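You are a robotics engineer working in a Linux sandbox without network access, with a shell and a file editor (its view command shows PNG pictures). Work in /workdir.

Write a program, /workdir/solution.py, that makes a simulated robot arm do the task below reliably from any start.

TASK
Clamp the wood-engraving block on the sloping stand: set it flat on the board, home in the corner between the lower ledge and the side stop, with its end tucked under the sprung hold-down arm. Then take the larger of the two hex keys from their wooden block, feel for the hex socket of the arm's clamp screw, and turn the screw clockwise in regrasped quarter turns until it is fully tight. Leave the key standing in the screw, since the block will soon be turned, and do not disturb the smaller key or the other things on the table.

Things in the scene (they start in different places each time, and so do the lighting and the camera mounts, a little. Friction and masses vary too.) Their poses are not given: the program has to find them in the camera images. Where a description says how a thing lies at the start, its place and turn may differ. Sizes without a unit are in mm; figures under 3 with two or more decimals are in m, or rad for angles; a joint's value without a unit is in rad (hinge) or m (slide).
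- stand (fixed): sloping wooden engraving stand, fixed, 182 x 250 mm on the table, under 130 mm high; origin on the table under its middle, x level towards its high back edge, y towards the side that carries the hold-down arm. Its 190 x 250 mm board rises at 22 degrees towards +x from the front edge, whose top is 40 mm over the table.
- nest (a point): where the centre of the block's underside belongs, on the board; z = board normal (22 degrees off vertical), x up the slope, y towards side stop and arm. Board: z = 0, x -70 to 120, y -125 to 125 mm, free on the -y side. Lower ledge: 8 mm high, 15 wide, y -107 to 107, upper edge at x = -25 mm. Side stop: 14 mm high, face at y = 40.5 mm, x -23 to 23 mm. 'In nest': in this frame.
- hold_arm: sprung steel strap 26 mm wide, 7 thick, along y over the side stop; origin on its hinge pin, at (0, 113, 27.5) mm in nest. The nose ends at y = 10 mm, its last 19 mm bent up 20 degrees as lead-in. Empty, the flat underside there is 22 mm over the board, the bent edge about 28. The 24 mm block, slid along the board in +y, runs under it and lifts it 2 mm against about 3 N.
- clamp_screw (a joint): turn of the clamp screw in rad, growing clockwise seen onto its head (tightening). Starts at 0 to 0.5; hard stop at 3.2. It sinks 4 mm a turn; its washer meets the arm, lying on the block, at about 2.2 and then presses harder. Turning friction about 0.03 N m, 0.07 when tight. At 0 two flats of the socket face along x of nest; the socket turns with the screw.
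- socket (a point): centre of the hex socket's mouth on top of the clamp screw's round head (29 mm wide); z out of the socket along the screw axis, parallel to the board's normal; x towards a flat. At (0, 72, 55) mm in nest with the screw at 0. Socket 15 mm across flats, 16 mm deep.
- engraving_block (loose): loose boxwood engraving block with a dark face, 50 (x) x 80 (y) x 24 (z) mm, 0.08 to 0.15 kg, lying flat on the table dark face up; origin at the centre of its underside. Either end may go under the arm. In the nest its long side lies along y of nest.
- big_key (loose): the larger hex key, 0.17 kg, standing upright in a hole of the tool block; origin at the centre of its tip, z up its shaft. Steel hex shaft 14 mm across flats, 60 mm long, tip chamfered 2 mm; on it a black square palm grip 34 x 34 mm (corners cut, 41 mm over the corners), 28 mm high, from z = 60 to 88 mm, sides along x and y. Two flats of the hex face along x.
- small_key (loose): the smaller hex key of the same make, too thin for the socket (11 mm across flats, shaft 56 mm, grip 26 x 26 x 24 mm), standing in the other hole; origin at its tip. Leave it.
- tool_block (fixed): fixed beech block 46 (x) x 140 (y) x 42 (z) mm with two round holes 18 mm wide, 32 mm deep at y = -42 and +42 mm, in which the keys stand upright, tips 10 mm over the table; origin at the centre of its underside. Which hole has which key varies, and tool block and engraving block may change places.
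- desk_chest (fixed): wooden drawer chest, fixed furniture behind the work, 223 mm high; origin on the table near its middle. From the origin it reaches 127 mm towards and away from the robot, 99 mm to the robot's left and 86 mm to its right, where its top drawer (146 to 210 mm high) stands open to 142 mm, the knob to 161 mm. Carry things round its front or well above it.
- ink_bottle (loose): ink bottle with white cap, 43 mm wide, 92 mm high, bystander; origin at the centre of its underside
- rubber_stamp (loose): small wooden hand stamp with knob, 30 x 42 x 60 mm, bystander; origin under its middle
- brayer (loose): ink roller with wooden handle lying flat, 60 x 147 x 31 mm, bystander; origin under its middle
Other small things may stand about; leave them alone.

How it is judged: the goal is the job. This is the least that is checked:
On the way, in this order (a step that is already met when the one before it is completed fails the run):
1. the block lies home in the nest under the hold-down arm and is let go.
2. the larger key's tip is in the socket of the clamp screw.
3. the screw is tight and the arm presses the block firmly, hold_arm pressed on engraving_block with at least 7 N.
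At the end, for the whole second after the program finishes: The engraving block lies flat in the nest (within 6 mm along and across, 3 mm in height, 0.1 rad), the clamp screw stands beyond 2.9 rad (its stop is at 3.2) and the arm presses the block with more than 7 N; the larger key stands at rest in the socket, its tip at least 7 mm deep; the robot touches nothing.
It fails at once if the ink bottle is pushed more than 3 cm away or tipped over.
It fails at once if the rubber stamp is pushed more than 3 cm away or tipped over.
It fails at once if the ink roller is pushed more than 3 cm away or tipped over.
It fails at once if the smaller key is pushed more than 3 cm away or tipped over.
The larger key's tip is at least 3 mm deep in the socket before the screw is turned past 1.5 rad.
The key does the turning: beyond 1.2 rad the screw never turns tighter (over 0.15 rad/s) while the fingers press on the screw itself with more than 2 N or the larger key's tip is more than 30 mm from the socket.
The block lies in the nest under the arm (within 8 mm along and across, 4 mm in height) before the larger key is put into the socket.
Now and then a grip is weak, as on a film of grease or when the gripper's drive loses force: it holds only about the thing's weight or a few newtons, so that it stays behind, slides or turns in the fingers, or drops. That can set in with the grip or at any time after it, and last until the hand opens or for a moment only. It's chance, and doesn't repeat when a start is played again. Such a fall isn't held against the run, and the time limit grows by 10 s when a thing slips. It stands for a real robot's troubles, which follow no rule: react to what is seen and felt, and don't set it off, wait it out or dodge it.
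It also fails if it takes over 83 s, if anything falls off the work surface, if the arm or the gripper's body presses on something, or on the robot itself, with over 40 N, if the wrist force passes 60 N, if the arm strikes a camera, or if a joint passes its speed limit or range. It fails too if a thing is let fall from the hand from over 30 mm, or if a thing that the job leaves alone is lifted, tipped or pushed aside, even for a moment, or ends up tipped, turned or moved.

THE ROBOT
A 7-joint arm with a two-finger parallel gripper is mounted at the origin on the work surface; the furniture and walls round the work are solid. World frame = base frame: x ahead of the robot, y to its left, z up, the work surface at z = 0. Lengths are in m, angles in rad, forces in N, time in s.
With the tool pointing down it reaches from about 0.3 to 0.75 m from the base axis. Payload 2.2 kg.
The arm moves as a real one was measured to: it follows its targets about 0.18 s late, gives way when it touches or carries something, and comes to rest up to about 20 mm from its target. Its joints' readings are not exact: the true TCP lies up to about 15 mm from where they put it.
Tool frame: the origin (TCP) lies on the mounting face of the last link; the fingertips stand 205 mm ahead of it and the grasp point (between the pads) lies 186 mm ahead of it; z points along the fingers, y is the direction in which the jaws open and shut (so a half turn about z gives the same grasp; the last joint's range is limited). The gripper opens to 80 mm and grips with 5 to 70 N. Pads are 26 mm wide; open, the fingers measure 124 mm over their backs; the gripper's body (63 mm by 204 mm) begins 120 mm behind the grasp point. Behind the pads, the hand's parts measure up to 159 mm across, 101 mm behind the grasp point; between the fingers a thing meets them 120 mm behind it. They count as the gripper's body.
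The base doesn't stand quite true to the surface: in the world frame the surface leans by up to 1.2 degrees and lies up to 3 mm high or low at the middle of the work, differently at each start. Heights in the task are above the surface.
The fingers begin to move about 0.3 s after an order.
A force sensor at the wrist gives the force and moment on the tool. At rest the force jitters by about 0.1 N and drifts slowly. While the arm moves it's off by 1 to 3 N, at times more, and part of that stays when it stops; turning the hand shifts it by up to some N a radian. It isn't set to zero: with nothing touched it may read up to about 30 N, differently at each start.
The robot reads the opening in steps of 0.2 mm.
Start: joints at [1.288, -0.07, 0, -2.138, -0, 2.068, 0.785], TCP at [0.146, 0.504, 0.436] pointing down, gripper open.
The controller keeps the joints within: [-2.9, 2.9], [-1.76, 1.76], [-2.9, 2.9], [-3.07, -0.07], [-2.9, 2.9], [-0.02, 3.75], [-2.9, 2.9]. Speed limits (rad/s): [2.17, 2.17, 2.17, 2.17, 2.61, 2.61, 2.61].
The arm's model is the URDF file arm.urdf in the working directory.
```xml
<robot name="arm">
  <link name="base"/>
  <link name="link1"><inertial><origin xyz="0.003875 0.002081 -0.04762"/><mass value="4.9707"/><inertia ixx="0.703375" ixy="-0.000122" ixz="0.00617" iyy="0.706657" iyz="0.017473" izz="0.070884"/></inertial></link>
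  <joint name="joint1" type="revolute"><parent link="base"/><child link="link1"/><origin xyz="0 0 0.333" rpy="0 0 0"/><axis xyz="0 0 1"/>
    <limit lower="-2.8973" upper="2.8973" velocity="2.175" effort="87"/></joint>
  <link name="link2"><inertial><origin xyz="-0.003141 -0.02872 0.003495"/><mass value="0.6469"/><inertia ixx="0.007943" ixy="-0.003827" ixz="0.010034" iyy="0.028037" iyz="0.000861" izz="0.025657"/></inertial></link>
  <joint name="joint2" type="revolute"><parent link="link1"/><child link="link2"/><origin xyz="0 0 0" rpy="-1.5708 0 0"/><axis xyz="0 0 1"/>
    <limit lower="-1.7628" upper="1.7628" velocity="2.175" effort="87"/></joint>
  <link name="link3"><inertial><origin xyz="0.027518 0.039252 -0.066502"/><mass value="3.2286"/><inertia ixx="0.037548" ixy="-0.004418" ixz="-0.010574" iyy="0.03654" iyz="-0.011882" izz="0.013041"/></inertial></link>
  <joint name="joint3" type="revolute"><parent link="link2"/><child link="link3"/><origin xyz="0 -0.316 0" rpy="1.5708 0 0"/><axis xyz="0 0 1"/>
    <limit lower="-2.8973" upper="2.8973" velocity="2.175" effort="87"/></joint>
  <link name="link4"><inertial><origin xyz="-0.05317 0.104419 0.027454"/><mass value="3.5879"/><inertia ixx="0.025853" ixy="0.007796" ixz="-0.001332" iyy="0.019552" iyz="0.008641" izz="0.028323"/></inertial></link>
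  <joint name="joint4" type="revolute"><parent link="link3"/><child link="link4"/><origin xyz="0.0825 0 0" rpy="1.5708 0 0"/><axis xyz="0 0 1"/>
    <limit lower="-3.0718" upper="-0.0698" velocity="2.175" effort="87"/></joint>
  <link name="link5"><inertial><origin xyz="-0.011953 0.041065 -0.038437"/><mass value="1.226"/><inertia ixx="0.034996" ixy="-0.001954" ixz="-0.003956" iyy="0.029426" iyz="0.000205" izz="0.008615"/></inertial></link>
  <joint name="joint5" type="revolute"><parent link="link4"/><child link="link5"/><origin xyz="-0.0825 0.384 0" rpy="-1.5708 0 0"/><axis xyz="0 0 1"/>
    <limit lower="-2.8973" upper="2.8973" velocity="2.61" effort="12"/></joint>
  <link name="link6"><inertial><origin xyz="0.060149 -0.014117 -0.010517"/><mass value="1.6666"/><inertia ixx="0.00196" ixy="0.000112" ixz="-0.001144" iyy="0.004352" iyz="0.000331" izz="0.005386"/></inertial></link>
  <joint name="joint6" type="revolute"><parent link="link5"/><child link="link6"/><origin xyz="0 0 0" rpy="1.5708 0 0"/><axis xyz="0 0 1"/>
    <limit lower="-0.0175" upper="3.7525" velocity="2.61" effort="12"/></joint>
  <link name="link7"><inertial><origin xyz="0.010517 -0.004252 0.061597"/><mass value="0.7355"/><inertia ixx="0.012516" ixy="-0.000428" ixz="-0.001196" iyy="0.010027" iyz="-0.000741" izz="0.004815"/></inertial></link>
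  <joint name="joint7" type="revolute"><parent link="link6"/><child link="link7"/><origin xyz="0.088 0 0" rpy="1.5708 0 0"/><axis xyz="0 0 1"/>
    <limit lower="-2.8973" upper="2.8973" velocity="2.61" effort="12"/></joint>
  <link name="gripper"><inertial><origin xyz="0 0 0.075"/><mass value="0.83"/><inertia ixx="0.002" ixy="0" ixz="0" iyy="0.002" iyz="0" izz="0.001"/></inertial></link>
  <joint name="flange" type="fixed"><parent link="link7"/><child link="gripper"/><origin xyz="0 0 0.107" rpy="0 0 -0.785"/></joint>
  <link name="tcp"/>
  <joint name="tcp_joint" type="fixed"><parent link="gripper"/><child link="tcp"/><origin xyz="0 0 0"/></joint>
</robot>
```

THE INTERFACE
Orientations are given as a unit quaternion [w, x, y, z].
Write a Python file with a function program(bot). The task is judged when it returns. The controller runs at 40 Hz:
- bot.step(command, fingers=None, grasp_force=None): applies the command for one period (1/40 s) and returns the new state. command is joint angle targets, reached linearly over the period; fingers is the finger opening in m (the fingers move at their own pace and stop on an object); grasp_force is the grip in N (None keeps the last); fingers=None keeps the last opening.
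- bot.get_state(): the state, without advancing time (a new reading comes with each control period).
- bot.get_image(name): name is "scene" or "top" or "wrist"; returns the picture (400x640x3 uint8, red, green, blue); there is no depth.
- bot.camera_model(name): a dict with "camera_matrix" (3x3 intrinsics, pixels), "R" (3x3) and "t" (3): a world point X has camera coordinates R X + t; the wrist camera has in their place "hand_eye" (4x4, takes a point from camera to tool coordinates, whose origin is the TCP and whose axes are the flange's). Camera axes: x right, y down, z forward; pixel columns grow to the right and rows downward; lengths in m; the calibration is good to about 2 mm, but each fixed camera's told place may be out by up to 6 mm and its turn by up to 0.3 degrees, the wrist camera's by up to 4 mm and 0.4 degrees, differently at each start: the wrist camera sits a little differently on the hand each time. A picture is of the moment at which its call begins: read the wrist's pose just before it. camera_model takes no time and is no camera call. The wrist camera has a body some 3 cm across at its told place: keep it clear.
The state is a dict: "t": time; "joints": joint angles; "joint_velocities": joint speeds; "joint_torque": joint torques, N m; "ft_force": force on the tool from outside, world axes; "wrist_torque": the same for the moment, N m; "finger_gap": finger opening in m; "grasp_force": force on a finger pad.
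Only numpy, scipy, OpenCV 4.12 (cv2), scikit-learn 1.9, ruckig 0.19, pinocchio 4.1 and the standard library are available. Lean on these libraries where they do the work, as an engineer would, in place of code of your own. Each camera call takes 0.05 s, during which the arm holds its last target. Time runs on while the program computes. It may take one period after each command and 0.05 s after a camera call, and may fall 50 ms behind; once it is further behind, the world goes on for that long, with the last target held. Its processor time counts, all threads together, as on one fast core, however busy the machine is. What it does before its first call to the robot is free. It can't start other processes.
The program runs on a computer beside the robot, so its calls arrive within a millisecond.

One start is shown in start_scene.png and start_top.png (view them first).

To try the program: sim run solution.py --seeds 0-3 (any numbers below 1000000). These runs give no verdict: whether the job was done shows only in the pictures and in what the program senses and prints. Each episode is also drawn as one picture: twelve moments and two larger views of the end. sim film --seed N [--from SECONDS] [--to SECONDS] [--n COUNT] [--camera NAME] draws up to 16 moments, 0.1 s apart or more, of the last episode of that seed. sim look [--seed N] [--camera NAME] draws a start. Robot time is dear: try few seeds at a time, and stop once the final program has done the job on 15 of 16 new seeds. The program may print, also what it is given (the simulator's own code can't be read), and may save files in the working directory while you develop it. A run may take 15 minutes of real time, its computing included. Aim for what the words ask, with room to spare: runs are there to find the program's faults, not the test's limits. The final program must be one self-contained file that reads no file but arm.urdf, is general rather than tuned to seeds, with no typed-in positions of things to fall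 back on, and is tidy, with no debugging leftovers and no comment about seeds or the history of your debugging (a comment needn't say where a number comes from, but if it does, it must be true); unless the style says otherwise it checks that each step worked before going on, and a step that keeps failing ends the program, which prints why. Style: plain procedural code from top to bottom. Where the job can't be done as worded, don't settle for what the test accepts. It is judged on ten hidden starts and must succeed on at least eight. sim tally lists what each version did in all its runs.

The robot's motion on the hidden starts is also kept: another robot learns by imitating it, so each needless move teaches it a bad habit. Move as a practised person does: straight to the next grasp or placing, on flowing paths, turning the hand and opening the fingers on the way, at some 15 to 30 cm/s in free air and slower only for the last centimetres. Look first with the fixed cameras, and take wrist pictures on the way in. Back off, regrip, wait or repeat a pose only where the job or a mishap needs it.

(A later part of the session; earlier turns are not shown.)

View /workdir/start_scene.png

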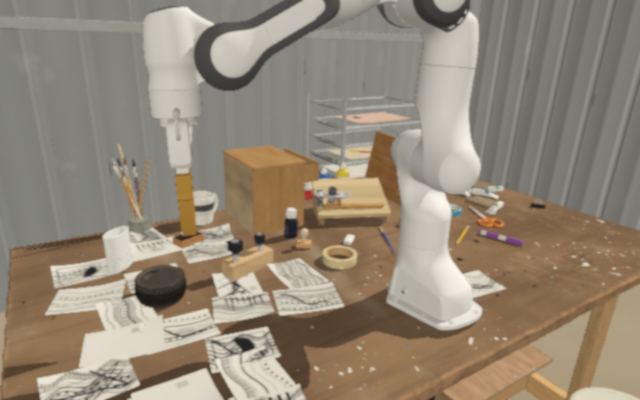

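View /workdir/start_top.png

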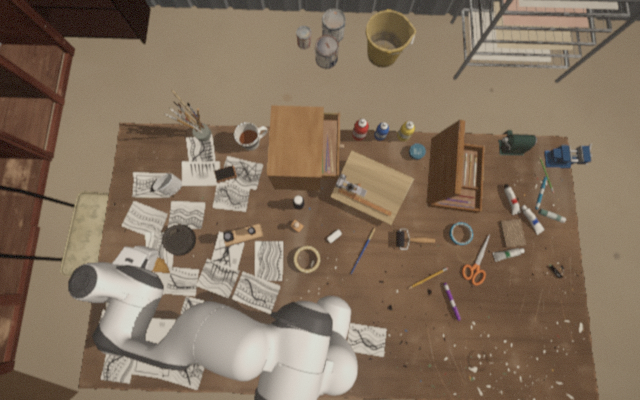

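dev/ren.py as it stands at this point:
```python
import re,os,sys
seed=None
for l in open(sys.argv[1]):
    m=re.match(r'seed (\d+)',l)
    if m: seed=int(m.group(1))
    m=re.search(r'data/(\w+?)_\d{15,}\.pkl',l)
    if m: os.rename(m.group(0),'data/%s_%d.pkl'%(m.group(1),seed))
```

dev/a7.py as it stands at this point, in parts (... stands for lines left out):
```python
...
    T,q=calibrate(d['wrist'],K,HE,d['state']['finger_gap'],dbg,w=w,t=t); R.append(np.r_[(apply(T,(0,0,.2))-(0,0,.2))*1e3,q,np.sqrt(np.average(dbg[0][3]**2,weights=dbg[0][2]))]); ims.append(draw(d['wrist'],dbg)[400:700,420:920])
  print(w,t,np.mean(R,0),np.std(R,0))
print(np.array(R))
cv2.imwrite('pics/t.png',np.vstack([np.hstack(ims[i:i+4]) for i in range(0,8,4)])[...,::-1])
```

```bash
cd /workdir; cat > solution.py <<'E'
"""Clamp the engraving block on the stand and tighten the clamp screw with the larger hex key."""
from types import SimpleNamespace

import cv2
import numpy as np
import pinocchio as pin
import ruckig
from numpy.linalg import inv, norm
from scipy.spatial.transform import Rotation

cv2.setNumThreads(1)

MM = 1e-3
DT = 1 / 40
QUARTER = np.pi / 2


class Mishap(Exception):
    """A step did not work out; the text says why."""


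# ---------------------------------------------------------------- geometry

def pose(position=(0, 0, 0), rotvec=(0, 0, 0)):
    T = np.eye(4)
    T[:3, :3] = Rotation.from_rotvec(rotvec).as_matrix()
    T[:3, 3] = position
    return T


def shift(x=0, y=0, z=0):
    """Translation given in millimetres."""
    return pose(np.array([x, y, z]) * MM)


def spin(angle):
    return pose(rotvec=(0, 0, angle))


def apply(T, points):
    return np.asarray(points) @ T[:3, :3].T + T[:3, 3]


def heading(T):
    return np.arctan2(T[1, 0], T[0, 0])


def tilt(T):
    return np.arccos(np.clip(T[2, 2], -1, 1))


def offset(frame, T):
    """Position of T in frame, in millimetres."""
    return (inv(frame) @ T)[:3, 3] / MM


def turned_towards(T, wanted, symmetry):
    """Of the poses that are T up to a turn of `symmetry` about z, the one heading nearest `wanted`."""
    return T @ spin(symmetry * np.round((wanted - heading(T)) / symmetry))


def grid(xs, ys, z):
    return np.array([(x, y, z) for x in xs for y in ys], float) * MM


def prism(corners, *heights):
    return np.array([(x, y, z) for z in heights for x, y in corners], float) * MM


def polygon(radius, count, phase=0):
    angles = phase + np.arange(count) * 2 * np.pi / count
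    return radius * np.c_[np.cos(angles), np.sin(angles)]


def surround(x, y, z):
    """Four rows of points, one on each side of a rectangle."""
    along = np.linspace(-0.8, 0.8, 5)
    return [grid([-x], along * y, z), grid([x], along * y, z), grid(along * x, [-y], z), grid(along * x, [y], z)]


SLOPE = np.radians(22)
NEST_IN_STAND = pose((-25 * MM * np.cos(SLOPE), 0, (40 + 70 * np.sin(SLOPE)) * MM), (0, -SLOPE, 0))
SOCKET_IN_NEST = shift(0, 72, 55)

# The hand frame lies at the grasp point: x along the jaws, y towards the camera, z up the fingers.
TOOL_IN_HAND = np.array([[0, 1, 0, 0], [1, 0, 0, 0], [0, 0, -1, 186 * MM], [0, 0, 0, 1]])
BLOCK_GRASP = shift(z=31)   # fingertips 12 mm above the underside, clear of the ledge
KEY_GRASP = shift(z=82)     # fingertips just above the lower edge of the palm grip
BLOCK_WIDTH, KEY_WIDTH = 50 * MM, 34 * MM


# ---------------------------------------------------------------- finding things in the top picture

def project(P, points):
    h = points @ P[:, :3].T + P[:, 3]
    return h[..., :2] / h[..., 2:]


def sample(image, pixels):
    return cv2.remap(image, pixels.astype(np.float32), None, cv2.INTER_LINEAR, borderMode=cv2.BORDER_REPLICATE)


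def block_score(face, *sides):
    sides = np.array([side.mean(0) for side in sides])
    return 0.3 * sides.mean(0) + 0.7 * sides.min(0) - face.mean(0) - 1.5 * face.std(0)


def holder_score(middle, rim, key_a, key_b, *sides):
    return (middle.mean(0) - middle.std(0) + rim.mean(0) - np.maximum(key_a.mean(0), key_b.mean(0))
            - np.max([side.mean(0) for side in sides], 0))


def stand_score(board, arm, *sides):
    return board.mean(0) - board.std(0) - 0.4 * arm.mean(0) - 0.6 * np.vstack(sides).mean(0)


def chest_score(top, *sides):
    return top.mean(0) - top.std(0) - np.vstack(sides).mean(0)


# Groups of points on and round each thing, in the order in which its score takes them.
BLOCK_PROBES = [grid([-15, 0, 15], [-30, -15, 0, 15, 30], 24)] + surround(31, 46, 24)
HOLDER_PROBES = [grid([-16, 0, 16], [-10, 0, 10], 42), grid([-17, 17], [-63, -25, 25, 63], 42),
                 grid([-6, 6], [-48, -36], 85), grid([-6, 6], [36, 48], 85)] + surround(35, 82, 35)
STAND_PROBES = [apply(NEST_IN_STAND, points) for points in
                [np.vstack([grid([-60, 50, 110], [-115, -60, 0, 60, 115], 0), grid([0], [-115, -60, -15], 0)]),
                 grid([-6, 6], [20, 45, 70, 95, 115], 32)] + [apply(shift(25), side) for side in surround(107, 137, 0)]]
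CHEST_PROBES = [grid([-118, -40, 40, 118], [-77, 0, 90], 223), grid([-138, 138], [-60, 0, 70], 223),
                grid([-90, 0, 90], [-100, 110], 223)]


def best_placing(channel, P, probes, score, spots, yaws):
    points, cuts = np.vstack(probes), np.cumsum([len(group) for group in probes])[:-1]
    origins = (spots @ P[:, :3].T + P[:, 3]).astype(np.float32)
    best = (-np.inf, None)
    for yaw in yaws:
        h = origins + (apply(spin(yaw), points) @ P[:, :3].T).astype(np.float32)[:, None]
        scores = score(*np.split(sample(channel, h[..., :2] / h[..., 2:]), cuts))
        if scores.max() > best[0]:
            best = (scores.max(), pose(spots[scores.argmax()], (0, 0, yaw)))
    return best


def search_table(channel, P, probes, score, step, yaws, bright=True):
    """Score and pose of the best match anywhere within the arm's reach."""
    spots = np.mgrid[0.25:0.8:step, -0.6:0.6:step, 0:1].reshape(3, -1).T
    level = sample(channel, project(P, spots[None] + probes[0].mean(0) * (0, 0, 1)))[0] * (1 if bright else -1)
    _, T = best_placing(channel, P, probes, score, spots[level > np.quantile(level, 0.85)], yaws)
    nearby = T[:3, 3] + np.mgrid[-4:5, -4:5, 0:1].reshape(3, -1).T * step / 4
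    return best_placing(channel, P, probes, score, nearby, heading(T) + np.linspace(-0.2, 0.2, 13))


def top_view(bot):
    """Projection of the top camera and two channels of its picture: not-black, and pale wood."""
    camera = bot.camera_model("top")
    r, g, b = cv2.split(cv2.GaussianBlur(bot.get_image("top").astype(np.float32), (0, 0), 0.7))
    P = np.array(camera["camera_matrix"]) @ np.c_[camera["R"], camera["t"]]
    return P, np.log(g + 2 * abs(r - b) + 20), np.sqrt(np.maximum(g - b, 0) * g)


def survey(bot):
    """Rough poses of everything the job needs."""
    P, warm, wood = top_view(bot)
    half_turn = np.arange(0, np.pi, 0.15)
    found = {"block": search_table(warm, P, BLOCK_PROBES, block_score, 5 * MM, half_turn, bright=False),
             "holder": search_table(wood, P, HOLDER_PROBES, holder_score, 6 * MM, half_turn),
             "stand": search_table(wood, P, STAND_PROBES, stand_score, 10 * MM, np.arange(-np.pi, np.pi, 0.12)),
             "chest": search_table(wood, P, CHEST_PROBES, chest_score, 10 * MM, [0])}
    for name, (score, _) in found.items():
        if score < (0.15 if name == "block" else 10):
            raise Mishap(f"the {name} is not to be seen in the top picture")
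    things = SimpleNamespace(block=found["block"][1], chest=found["chest"][1], nest=found["stand"][1] @ NEST_IN_STAND)
    keys = [found["holder"][1] @ shift(0, y, 10) for y in (-42, 42)]
    ring = prism(polygon(16, 16), 80)
    things.keys = sorted(keys, key=lambda key: sample(warm, project(P, apply(key, ring)[None])).mean())
    return things


# ---------------------------------------------------------------- fitting outlines in wrist pictures

# A model is a list of convex parts: (corners, change of the features on leaving the part, point spacing in mm).
DARK, LIGHT, RED, PALE, GREY, YELLOW = np.array(
    [(1, 0, 0), (-1, 0, 0), (0, -4, 0), (-0.2, 3, 0), (0, 0, 2), (0, 0, -1.5)], np.float32)


def key_model(half, bottom, top):
    cut = 0.69 * half
    corners = [(sx * x, sy * y) for sx in (-1, 1) for sy in (-1, 1) for x, y in ((half, cut), (cut, half))]
    return [(prism(corners, bottom, top), DARK, 3), (prism(polygon(0.6 * half, 16), top), LIGHT, 3)]


def finger_model(gap):
    profile = ((0.4, 205), (1.2, 205), (0.4, 150), (18.4, 170))
    return [(np.array([(x, side * (gap / MM / 2 + y), z) for x in (-13, 13) for y, z in profile]) * MM, YELLOW, 3)
            for side in (-1, 1)]


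BLOCK = [(grid([-23.5, 23.5], [-38.5, 38.5], 24), DARK, 4)]
BIG_KEY, SMALL_KEY = key_model(17, 60, 88), key_model(13, 56, 80)
SCREW_HEAD = [(apply(SOCKET_IN_NEST, prism(polygon(14.5, 24), -12, 0)), DARK, 3)]
STAND = [(grid([-70, 120], [-125, 125], 0), PALE, 12),
         (np.vstack([grid([-40, -25], [-107, 107], z) for z in (0, 8)]), RED, 12)] + SCREW_HEAD

# How far a fit may move a pose: standard deviations of x, y, z in metres and of the three turns in radians.
UPRIGHT = (0.02, 0.02, 0.01, 0.005, 0.005, 0.3)
FREE = (0.02, 0.02, 0.02, 0.03, 0.03, 0.1)
KNOWN = (0.003, 0.003, 0.001, 0.002, 0.002, 0.005)
BETWEEN_PADS = (0.001, 0.01, 0.01, 0.03, 0.003, 0.003)


def features(image):
    """Local brightness, redness and yellowness; the last two hardly change in a shadow."""
    r, g, b = cv2.split(cv2.GaussianBlur(image.astype(np.float32), (0, 0), 0.7) + 12)
    warm = g + 2 * abs(r - b)
    return cv2.merge([warm / cv2.blur(warm, (21, 21)), np.log(r / g), np.log(g / b)])


def outline(model, P):
    """Points on the outlines of the model's parts, their outward normals in the picture and their contrasts."""
    points, normals, contrasts = [], [], []
    for corners, contrast, spacing in model:
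        pixels = project(P, corners)
        hull = cv2.convexHull(pixels.astype(np.float32), returnPoints=False)[:, 0]
        for i, j in zip(hull, np.roll(hull, -1)):
            edge, (du, dv) = corners[j] - corners[i], pixels[j] - pixels[i]
            count = max(1, round(norm(edge) / (spacing * MM)))
            points.append(corners[i] + np.outer((np.arange(count) + 0.5) / count, edge))
            normals += [np.array([dv, -du]) / np.hypot(du, dv)] * count
            contrasts += [contrast] * count
    return np.vstack(points), np.array(normals), np.array(contrasts)


def capture(view, model, guess, reach, turns=(0,)):
    """Slide the outline up to `reach` pixels over the picture, at each turn, and keep the best pose."""
    shifts = np.mgrid[-reach:reach + 1:3, -reach:reach + 1:3].reshape(2, -1).T.astype(np.float32)
    best = (-np.inf, guess)
    for turn in turns:
        T = guess @ spin(turn)
        points, normals, contrasts = outline(model, view.P @ T)
        pixels = project(view.P @ T, points)
        outside, inside = (sample(view.features, (pixels + side * normals).astype(np.float32)[:, None] + shifts)
                           for side in (2.5, -2.5))
        scores = np.clip((outside - inside) @ contrasts[..., None], -0.3, 0.5).mean(0)[:, 0]
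        if scores.max() > best[0]:
            depth = view.P[2] @ T @ np.r_[points.mean(0), 1]
            T[:3, 3] += np.linalg.solve(view.P[:, :3], np.r_[shifts[scores.argmax()] * depth, 0])
            best = (scores.max(), T)
    return best[1]


def refine(view, model, T, freedom):
    """Robust least-squares fit of the outline to the edges near it. Returns the pose and the share of it seen."""
    start, stiffness = T, np.array(freedom) ** -2.0
    for reach in (6, 4, 3, 2):
        points, normals, contrasts = outline(model, view.P @ T)
        pixels = project(view.P @ T, points)
        shown = ((pixels > 4) & (pixels < np.array(view.features.shape[1::-1]) - 4)).all(1)
        if shown.mean() < 0.3:
            return start, 0.0
        points, normals, contrasts, pixels = points[shown], normals[shown], contrasts[shown], pixels[shown]
        steps = np.arange(-reach - 1, reach + 1.1, 0.5)
        profile = (sample(view.features, pixels[:, None] + steps[:, None] * normals[:, None]) @ contrasts[..., None])[..., 0]
        slope, steps = profile[:, 2:] - profile[:, :-2], steps[1:-1]
        peak = 1 + (slope * np.exp(-0.5 * (steps / reach) ** 2))[:, 1:-1].argmax(1)
        a, b, c = (slope[np.arange(len(peak)), peak + k] for k in (-1, 0, 1))
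        distance = steps[peak] + 0.25 * np.clip((a - c) / np.minimum(a - 2 * b + c, -1e-6), -1, 1)
        edges, strength = pixels + distance[:, None] * normals, np.clip(b / 0.1 - 0.4, 0, 1)
        for _ in range(3):
            P = view.P @ T
            pixels, depth = project(P, points), points @ P[2, :3] + P[2, 3]
            miss = ((edges - pixels) * normals).sum(1)
            gradient = (normals @ P[:2, :3] - np.outer((normals * pixels).sum(1), P[2, :3])) / depth[:, None]
            J = np.c_[gradient, np.cross(points, gradient)]
            weighted = J.T * strength / (1 + (3 * miss / reach) ** 2) ** 2
            back = inv(T) @ start
            step = np.linalg.solve(weighted @ J + np.diag(stiffness),
                                   weighted @ miss + stiffness * np.r_[back[:3, 3], pin.log3(back[:3, :3])])
            T = T @ pose(step[:3], step[3:])
    return T, np.mean(strength * (abs(miss) < 1))


def fit(view, model, guess, freedom, reach=0, turns=(0,)):
    return refine(view, model, capture(view, model, guess, reach, turns) if reach else guess, freedom)


def socket_angle(view, nest):
    """Turn of the socket's hexagon about z of the nest (up to 60 degrees), from the directions of its edges."""
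    x, y = np.meshgrid(*[np.arange(-12, 12.1, 0.4)] * 2)
    points = apply(nest @ SOCKET_IN_NEST, np.stack([x, y, 0 * x], -1) * MM)
    patch = cv2.GaussianBlur(sample(view.features, project(view.P, points))[..., 0], (0, 0), 1.5)
    gradient = (cv2.Scharr(patch, -1, 1, 0) + 1j * cv2.Scharr(patch, -1, 0, 1))[np.hypot(x, y) < 10.5]
    return np.angle(np.sum(abs(gradient) ** 2 * np.exp(6j * np.angle(gradient)))) / 6


# ---------------------------------------------------------------- the arm

MODEL = pin.buildModelFromUrdf("arm.urdf")
DATA, TCP = MODEL.createData(), MODEL.getFrameId("tcp")

# How the arm yields to its targets, from its logged motion and torques: springs and dampers in the joints and
# at the TCP, dry friction in the joints, and a delay.
JOINT_SPRING, TCP_SPRING = np.diag([35, 30, 50, 25, 35, 25, 10]), np.diag([400] * 3 + [15] * 3)
JOINT_DAMPER, TCP_DAMPER = np.diag([4, 6, 6, 5.5, 3, 2, 1]), np.diag([37] * 3 + [2] * 3)
FRICTION = np.array([0.72, 1.04, 0.71, 1.0, 0.86, 0.6, 0.5])
DELAY = 0.075


def hand_pose(q):
    pin.framesForwardKinematics(MODEL, DATA, np.asarray(q))
    return DATA.oMf[TCP].homogeneous @ inv(TOOL_IN_HAND)


def jacobian(q):
    return pin.computeFrameJacobian(MODEL, DATA, q, TCP, pin.LOCAL_WORLD_ALIGNED)


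def joints_for(hand, q):
    """Inverse kinematics from the nearby joints q, with the elbow upright."""
    wanted = hand @ TOOL_IN_HAND
    for _ in range(3):
        tool = hand_pose(q) @ TOOL_IN_HAND
        error = np.r_[wanted[:3, 3] - tool[:3, 3], pin.log3(wanted[:3, :3] @ tool[:3, :3].T), -q[2]]
        J = np.vstack([jacobian(q), np.eye(7)[2]])
        q = q + np.linalg.solve(J.T @ J + 1e-5 * np.eye(7), J.T @ error)
    return q


def coordinates(T):
    return np.r_[T[:3, 3], Rotation.from_matrix(T[:3, :3]).as_euler("XYZ")]


def planned(arm):
    """The hand pose that the trajectory has reached."""
    c = arm.plan.current_position
    return pose(c[:3], Rotation.from_euler("XYZ", c[3:]).as_rotvec())


def measured(arm):
    return hand_pose(arm.state["joints"])


def connect(bot):
    state, camera = bot.get_state(), bot.camera_model("wrist")
    arm = SimpleNamespace(bot=bot, state=state, K=np.array(camera["camera_matrix"]), eye=np.array(camera["hand_eye"]),
                          generator=ruckig.Ruckig(6, DT), plan=ruckig.InputParameter(6), next=ruckig.OutputParameter(6),
                          trim=np.zeros(7), stiff=True, gap=None, grip=None, width=None,
                          force=np.array(state["ft_force"]), zero=np.array(state["ft_force"]))
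    arm.plan.synchronization = ruckig.Synchronization.Phase
    arm.plan.max_velocity = [0.3] * 6
    arm.plan.max_acceleration = [0.8, 0.8, 0.8, 2, 2, 5]
    arm.plan.max_jerk = [6, 6, 6, 12, 12, 30]
    halt(arm, measured(arm))
    return arm


def halt(arm, hand):
    """Drop the trajectory and stay at this hand pose."""
    arm.plan.current_position = arm.plan.target_position = coordinates(hand)
    arm.plan.current_velocity = arm.plan.current_acceleration = np.zeros(6)
    arm.q, arm.speed, arm.remaining = joints_for(hand, np.array(arm.state["joints"])), np.zeros(7), 0
    arm.history = [np.r_[arm.state["t"], arm.q]]


def aim(arm, hand, speed, turning=1.4):
    """Head for a hand pose from the present motion, at a speed in m/s and a turning speed in rad/s."""
    target = coordinates(hand)
    way = abs(target[:3] - arm.plan.current_position[:3]) + 1e-9
    arm.plan.target_position = target
    arm.plan.max_velocity = [speed * way.max() / norm(way)] * 3 + [0.6, 0.6, turning]
    arm.remaining = np.inf


def tick(arm, periods=1, ahead=0):
    """One control period. The targets lead the trajectory by what friction, damping and inertia take; a stiff arm
    also works off its remaining error, one that is not gives way to what it touches."""
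    for _ in range(periods):
        arm.generator.update(arm.plan, arm.next)
        arm.next.pass_to_input(arm.plan)
    arm.remaining = arm.next.trajectory.duration - arm.next.time
    q = joints_for(planned(arm), arm.q)
    speed = (q - arm.q) / (periods * DT)
    acceleration = (speed - arm.speed) / (periods * DT)
    arm.q, arm.speed = q, speed

    times, *past = np.transpose(arm.history)
    due = np.array([np.interp(arm.state["t"] - DELAY, times, angles) for angles in past])
    error = (due - arm.state["joints"]) * arm.stiff
    J = jacobian(q)
    spring, damper = JOINT_SPRING + J.T @ TCP_SPRING @ J, JOINT_DAMPER + J.T @ TCP_DAMPER @ J
    arm.trim = np.clip(arm.trim + 1.5 * DT * spring @ error, -4 * FRICTION, 4 * FRICTION)
    torque = (pin.crba(MODEL, DATA, q) @ acceleration + damper @ speed + 0.5 * spring @ error + arm.trim
              + 0.85 * FRICTION * np.tanh((speed + 3 * error) / 0.01))
    targets = np.clip(q + np.linalg.solve(spring, torque), MODEL.lowerPositionLimit + 0.03, MODEL.upperPositionLimit - 0.03)
    arm.state = arm.bot.step(targets, fingers=arm.gap, grasp_force=arm.grip)
    arm.history = arm.history[-8:] + [np.r_[arm.state["t"] + ahead, q]]
    arm.force = 0.5 * (arm.force + arm.state["ft_force"])

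    if norm(arm.force - arm.zero) > 30:
        halt(arm, measured(arm))
        arm.zero = arm.force
        raise Mishap("the hand ran into something")
    if arm.width and arm.state["finger_gap"] < arm.width - 5 * MM:
        arm.width = None
        raise Mishap("it slipped out of the fingers")


def move(arm, hand, speed, early=0.0, turning=1.4):
    """Go to a hand pose; return `early` seconds before arriving, so that the next move flows on from this one."""
    aim(arm, hand, speed, turning)
    while arm.remaining > early:
        tick(arm)


def wait(arm, seconds):
    for _ in range(round(seconds / DT)):
        tick(arm)


def press(arm, hand, speed, against, limit):
    """Go to a hand pose, but stop if the force along `against` passes the limit. Tells whether it did."""
    aim(arm, hand, speed)
    while arm.remaining > -0.1:
        tick(arm)
        if (arm.force - arm.zero) @ against > limit:
            halt(arm, planned(arm))
            return True
    return False


def look(arm):
    """A wrist picture in passing: the trajectory runs on through the two periods that the call takes."""
    tick(arm, 2, ahead=DT)
    hand, image = measured(arm), arm.bot.get_image("wrist")
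    view = SimpleNamespace(hand=hand, features=features(image), P=arm.K @ inv(hand @ TOOL_IN_HAND @ arm.eye)[:3])
    arm.state = arm.bot.get_state()
    tick(arm, 2)
    return view


def calibrate_wrist_camera(arm):
    """Correct the camera's place on the hand by where it sees the fingertips."""
    view = SimpleNamespace(features=features(arm.bot.get_image("wrist")), P=arm.K @ inv(arm.eye)[:3])
    error, seen = fit(view, finger_model(arm.state["finger_gap"]), np.eye(4), [0.003] * 6, reach=9)
    if seen > 0.15:
        arm.eye = inv(error) @ arm.eye


def close_on(arm, width, force):
    arm.gap, arm.grip = 0.0, force
    for _ in range(round(1.5 / DT)):
        before = arm.state["finger_gap"]
        tick(arm)
        if arm.state["grasp_force"] > 0.6 * force and abs(arm.state["finger_gap"] - before) < 0.3 * MM:
            break
    if abs(arm.state["finger_gap"] - width) > 3 * MM:
        raise Mishap("the fingers did not close on it squarely")
    arm.width = width


def let_go(arm, gap):
    arm.gap, arm.width = gap, None
    for _ in range(round(1.0 / DT)):
        tick(arm)
        if arm.state["finger_gap"] > gap - 4 * MM:
            break


# ---------------------------------------------------------------- the job

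def round_the_chest(arm, chest, goal, height):
    """Pass in front of the chest, at this height of the grasp point, turning the hand towards the goal's attitude."""
    corners = [apply(chest, np.array([-235, y, height]) * MM) for y in (150, -160)]
    if goal[1, 3] > chest[1, 3]:
        corners.reverse()
    start = planned(arm)
    way = np.cumsum(norm(np.diff([start[:3, 3], *corners, goal[:3, 3]], axis=0), axis=1))
    for corner, share in zip(corners, way / way[-1]):
        via = np.eye(4)
        via[:3, :3], via[:3, 3] = pin.exp3(share * pin.log3(goal[:3, :3] @ start[:3, :3].T)) @ start[:3, :3], corner
        move(arm, via, 0.3, early=0.45)


def pick_block(arm, things):
    block = turned_towards(things.block, heading(things.nest), np.pi)
    arm.gap = 70 * MM
    move(arm, block @ shift(z=150), 0.3, early=0.45)
    block, seen = fit(look(arm), BLOCK, block, UPRIGHT, reach=33, turns=(-0.12, 0, 0.12))
    print('block', seen, offset(things.block, block))
    move(arm, block @ shift(z=70), 0.18, early=0.3)
    block, seen = fit(look(arm), BLOCK, block, UPRIGHT, reach=6)
    print('block', seen, offset(things.block, block))
    move(arm, block @ BLOCK_GRASP, 0.1, early=0.15)
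    close_on(arm, BLOCK_WIDTH, 30)
    move(arm, block @ shift(z=165), 0.22, early=0.35)


def nest_block(arm, things):
    held = inv(BLOCK_GRASP)
    above = things.nest @ shift(3, -38, 110) @ BLOCK_GRASP
    round_the_chest(arm, things.chest, above, 195)
    move(arm, above, 0.25, early=0.4)
    view = look(arm)
    nest, seen = fit(view, STAND, things.nest, FREE, reach=33, turns=(-0.06, 0, 0.06))
    print('nest', seen, offset(things.nest, nest))
    block, seen = fit(view, BLOCK, view.hand @ held, BETWEEN_PADS, reach=6)
    held = inv(view.hand) @ block
    print('held', seen, offset(view.hand, block), tilt(held))
    move(arm, nest @ shift(3, -38, 20) @ inv(held), 0.15, early=0.25)
    view = look(arm)
    nest, seen = fit(view, STAND, nest, KNOWN)
    print('nest', seen, offset(things.nest, nest))
    move(arm, nest @ shift(2, -37, 6) @ inv(held), 0.06, early=0.15)
    arm.zero = arm.force
    print(press(arm, nest @ shift(1.5, -36, -6) @ inv(held), 0.02, nest[:3, 2], 2.5))
    height = offset(nest, measured(arm) @ held)[2]
    print('touch', offset(nest, measured(arm) @ held))
    move(arm, nest @ shift(-1, -10, height) @ inv(held), 0.04, early=0.15)
    print(press(arm, nest @ shift(-1, 8, height) @ inv(held), 0.02, -nest[:3, 1], 10))
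    print('home', offset(nest, measured(arm) @ held))
    halt(arm, measured(arm))
    let_go(arm, 64 * MM)
    move(arm, nest @ shift(0, 0, 90), 0.15, early=0.35)
    view = look(arm)
    nest, seen = fit(view, STAND, nest, KNOWN)
    block, seen2 = fit(view, BLOCK, nest, UPRIGHT, reach=6)
    things.nest, things.hexagon = nest, socket_angle(view, nest)
    print('final', seen, seen2, offset(nest, block), heading(inv(nest) @ block), 'hex', things.hexagon)
    move(arm, nest @ shift(0, 0, 130), 0.2, early=0.35)


def pick_key(arm, things):
    key = turned_towards(things.keys[0], 0, QUARTER)
    above = pose(key[:3, 3]) @ shift(z=180)
    arm.gap = 56 * MM
    round_the_chest(arm, things.chest, above, 195)
    move(arm, above, 0.3, early=0.45)
    key, seen = fit(look(arm), BIG_KEY, key, UPRIGHT, reach=33, turns=np.arange(0, QUARTER, 0.27))
    key = turned_towards(key, 0, QUARTER)
    print('key', seen, offset(things.keys[0], key), heading(key))
    move(arm, key @ shift(z=125), 0.15, early=0.25)
    key, seen = fit(look(arm), BIG_KEY, key, UPRIGHT, reach=6)
    print('key', seen, offset(things.keys[0], key), heading(key))
    move(arm, key @ KEY_GRASP, 0.1, early=0.15)
    close_on(arm, KEY_WIDTH, 40)
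    look(arm)
    move(arm, key @ shift(z=120), 0.1, early=0.2)
    move(arm, key @ shift(z=215), 0.22, early=0.35)
    look(arm)


def insert_key(arm, things):
    held, nest = inv(KEY_GRASP), things.nest
    turn = turned_towards(nest @ spin(things.hexagon), 0, np.pi / 3)
    turn = inv(nest) @ turn
    above = nest @ SOCKET_IN_NEST @ shift(z=40) @ turn @ inv(held)
    round_the_chest(arm, things.chest, above, 235)
    move(arm, above, 0.2, early=0.35)
    for height in (12, 6):
        view = look(arm)
        nest, seen = fit(view, STAND, nest, KNOWN, reach=9)
        key, seen2 = fit(view, BIG_KEY, view.hand @ held, BETWEEN_PADS, reach=6)
        held = inv(view.hand) @ key
        print('nest', seen, offset(things.nest, nest), 'held', seen2, offset(view.hand, key), tilt(held))
        move(arm, nest @ SOCKET_IN_NEST @ shift(z=height) @ turn @ inv(held), 0.06, early=0.1)
    socket = nest @ SOCKET_IN_NEST
    look(arm)
    arm.zero = arm.force
    arm.stiff = False
    print(press(arm, socket @ shift(z=-25) @ turn @ inv(held), 0.02, nest[:3, 2], 4))
    print('tip', offset(socket, measured(arm) @ held))
    look(arm)
    if offset(socket, measured(arm) @ held)[2] > -8:
        move(arm, planned(arm) @ spin(0.6), 0.02, turning=0.5)
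        print(press(arm, socket @ shift(z=-25) @ turn @ spin(0.6) @ inv(held), 0.02, nest[:3, 2], 5))
        print('tip', offset(socket, measured(arm) @ held))
        look(arm)


def tighten(arm):
    start = planned(arm)
    for stroke in range(3):
        axis = start[:3, 2]
        zero = np.array(arm.state["wrist_torque"])
        aim(arm, start @ spin(-QUARTER), 0.05, turning=1.0 if stroke == 0 else 0.6)
        while arm.remaining > 0:
            tick(arm)
            if (arm.state["wrist_torque"] - zero) @ axis > 0.3:
                halt(arm, planned(arm))
                print('tight', stroke, heading(inv(start) @ measured(arm)))
                break
        else:
            let_go(arm, 56 * MM)
            move(arm, start, 0.05, early=0.2, turning=1.8)
            look(arm)
            close_on(arm, KEY_WIDTH, 40)
            continue
        break
    halt(arm, measured(arm))
    let_go(arm, 56 * MM)
    move(arm, planned(arm) @ shift(z=70), 0.15)
    look(arm)


def program(bot):
    try:
        things = survey(bot)
        arm = connect(bot)
        calibrate_wrist_camera(arm)
        pick_block(arm, things)
        nest_block(arm, things)
        pick_key(arm, things)
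        insert_key(arm, things)
        tighten(arm)
    except Mishap as why:
        print("Stopped:", why)
E
cat > dev/harness.py <<'E'

import pickle as _pk, time as _tm, builtins as _bi, traceback as _tb
np.set_printoptions(precision=2,suppress=True,linewidth=170)
_L=dict(steps=[],pics=[],fits=[],msgs=[],t=0)
_prog,_refine=program,refine
def print(*a):
    _bi.print('%.1f'%_L['t'],*[('%.2f'%x if isinstance(x,float) else x) for x in a])
def refine(view,model,T,freedom):
    out=_refine(view,model,T,freedom); _L['fits'].append((len(_L['pics'])-1,view.P,model,T,out[0],out[1],getattr(view,'hand',None))); return out
class _Bot:
    def __init__(s,b): s.b=b; s.mem={}
    def get_state(s): return s.b.get_state()
    def camera_model(s,n): _L[n+'_m']=s.b.camera_model(n); return _L[n+'_m']
    def get_image(s,n):
        st=s.b.get_state(); im=s.b.get_image(n); _L['pics'].append((n,st,im)); return im
    def step(s,c,fingers=None,grasp_force=None):
        if 'FAULT' in globals(): fingers,grasp_force=FAULT(s.mem,_L,fingers,grasp_force)
        st=s.b.step(c,fingers=fingers,grasp_force=grasp_force); _L['t']=st['t']; _L['steps'].append((np.array(c),st,fingers)); return st
def program(bot):
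    try: _prog(_Bot(bot))
    finally:
        fn='data/run_%d.pkl'%_tm.time_ns(); _pk.dump(_L,open(fn,'wb')); _bi.print(fn)
E
cat > dev/go.sh <<'E'
cd /workdir; cat solution.py dev/harness.py $2 > dev/trial.py; sim run dev/trial.py --seeds $1 > /tmp/o.txt; python3 dev/ren.py /tmp/o.txt; grep -v 'data/run' /tmp/o.txt | sed 's/peaks (.*limit)/peaks/'
E
cat > dev/show.py <<'E'
import sys,pickle; sys.path.insert(0,'.')
from solution import *
from plot import plot
def load(s): return pickle.load(open(f'data/run_{s}.pkl','rb'))
def overlay(L,i,z=2):
    n,st,img=L['pics'][i]; im=cv2.resize((255*(img/255.)**.7).astype(np.uint8),None,fx=z,fy=z,interpolation=cv2.INTER_CUBIC)
    for k,P,model,T0,T,q,h in L['fits']:
        if k==i:
            for u in project(P@T,outline(model,P@T)[0]): cv2.circle(im,tuple(int(x*16) for x in (u+.5)*z-.5),16,(0,255,0),-1,cv2.LINE_AA,4)
    return im
if __name__=='__main__':
    L=load(sys.argv[1]); t0,t1=(float(sys.argv[2]),float(sys.argv[3])) if len(sys.argv)>2 else (0,999)
    ims=[]
    for i,(n,st,img) in enumerate(L['pics']):
        if t0<=st['t']<=t1 and i>1:
            im=overlay(L,i)[60:660,420:920].copy() if len(sys.argv)<5 else cv2.resize(overlay(L,i),(640,400),interpolation=cv2.INTER_AREA)
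            cv2.putText(im,'%d t=%.1f'%(i,st['t']),(5,22),0,.7,(255,0,0),2); ims.append(im)
    c=4 if len(sys.argv)<5 else 3
    if ims:
        ims+=[ims[0]*0]*(-len(ims)%c); cv2.imwrite('pics/t.png',np.vstack([np.hstack(ims[i:i+c]) for i in range(0,len(ims),c)])[...,::-1])
    S=[s for s in L['steps'] if t0<=s[1]['t']<=t1]; g=lambda k:np.array([s[1][k] for s in S]); t=g('t'); H=np.array([hand_pose(q) for q in g('joints')])
    loc=lambda v:np.einsum('nji,nj->ni',H[:,:3,:3],v-v[0])
    C=np.array([coordinates(h) for h in H])
    plot(t,[('pos mm',(C[:,:3]-C[0,:3])*1e3),('speed',norm(np.gradient(C[:,:3],t,axis=0),axis=1)),('euler',C[:,3:]),('F hand',loc(g('ft_force'))),('Mz',loc(g('wrist_torque'))[:,2]),('gap/grip',np.c_[g('finger_gap')*1e3,g('grasp_force')]),('v',g('joint_velocities'))],H=200)
E
bash dev/go.sh 3; python3 dev/show.py 3
```

View /workdir/pics/t.png

View /workdir/pics/p.png

```text
seed 3: ran (39.3 s, 0.12 s of it while the program computed)
  peaks: {'wrist_N': 7.97, 'joint_speed': 0.72}
  printed:
    1.9 block 0.70195794 [10.37 -8.84  4.62]
    2.5 block 0.87096775 [ 7.06 -6.66  5.9 ]
    7.1 nest 0.63719213 [ 3.01 -1.89 -0.51]
    7.1 held 0.983871 [ -0.1    0.74 -34.04] 0.04
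    7.9 nest 0.6628474 [ 1.43 -0.74 -1.25]
    9.2 True
    9.2 touch [  2.17 -35.92  -2.16]
    11.2 False
    11.2 home [ 1.18  0.51 -1.52]
    12.1 final 0.63981146 0.89694864 [ 0.3  -1.57 -3.19] 0.00 hex 0.5076094
    14.2 key 0.8918919 [ 7.61 -0.61 -6.13] 0.13
    14.9 key 0.7297297 [ 8.39 -0.01 -6.48] 0.13
    19.3 nest 0.30635756 [ 3.93 -2.72  1.6 ] held 0.49956724 [  0.25  -3.06 -86.79] 0.00
    19.9 nest 0.5173131 [ 2.3  -1.65  1.09] held 0.527027 [  0.28  -3.08 -86.86] 0.00
    21.3 True
    21.3 tip [ -1.69  -0.01 -10.96]
seed 3 drawn, picture: /workdir/pics/film_45_3.png
1 run
```

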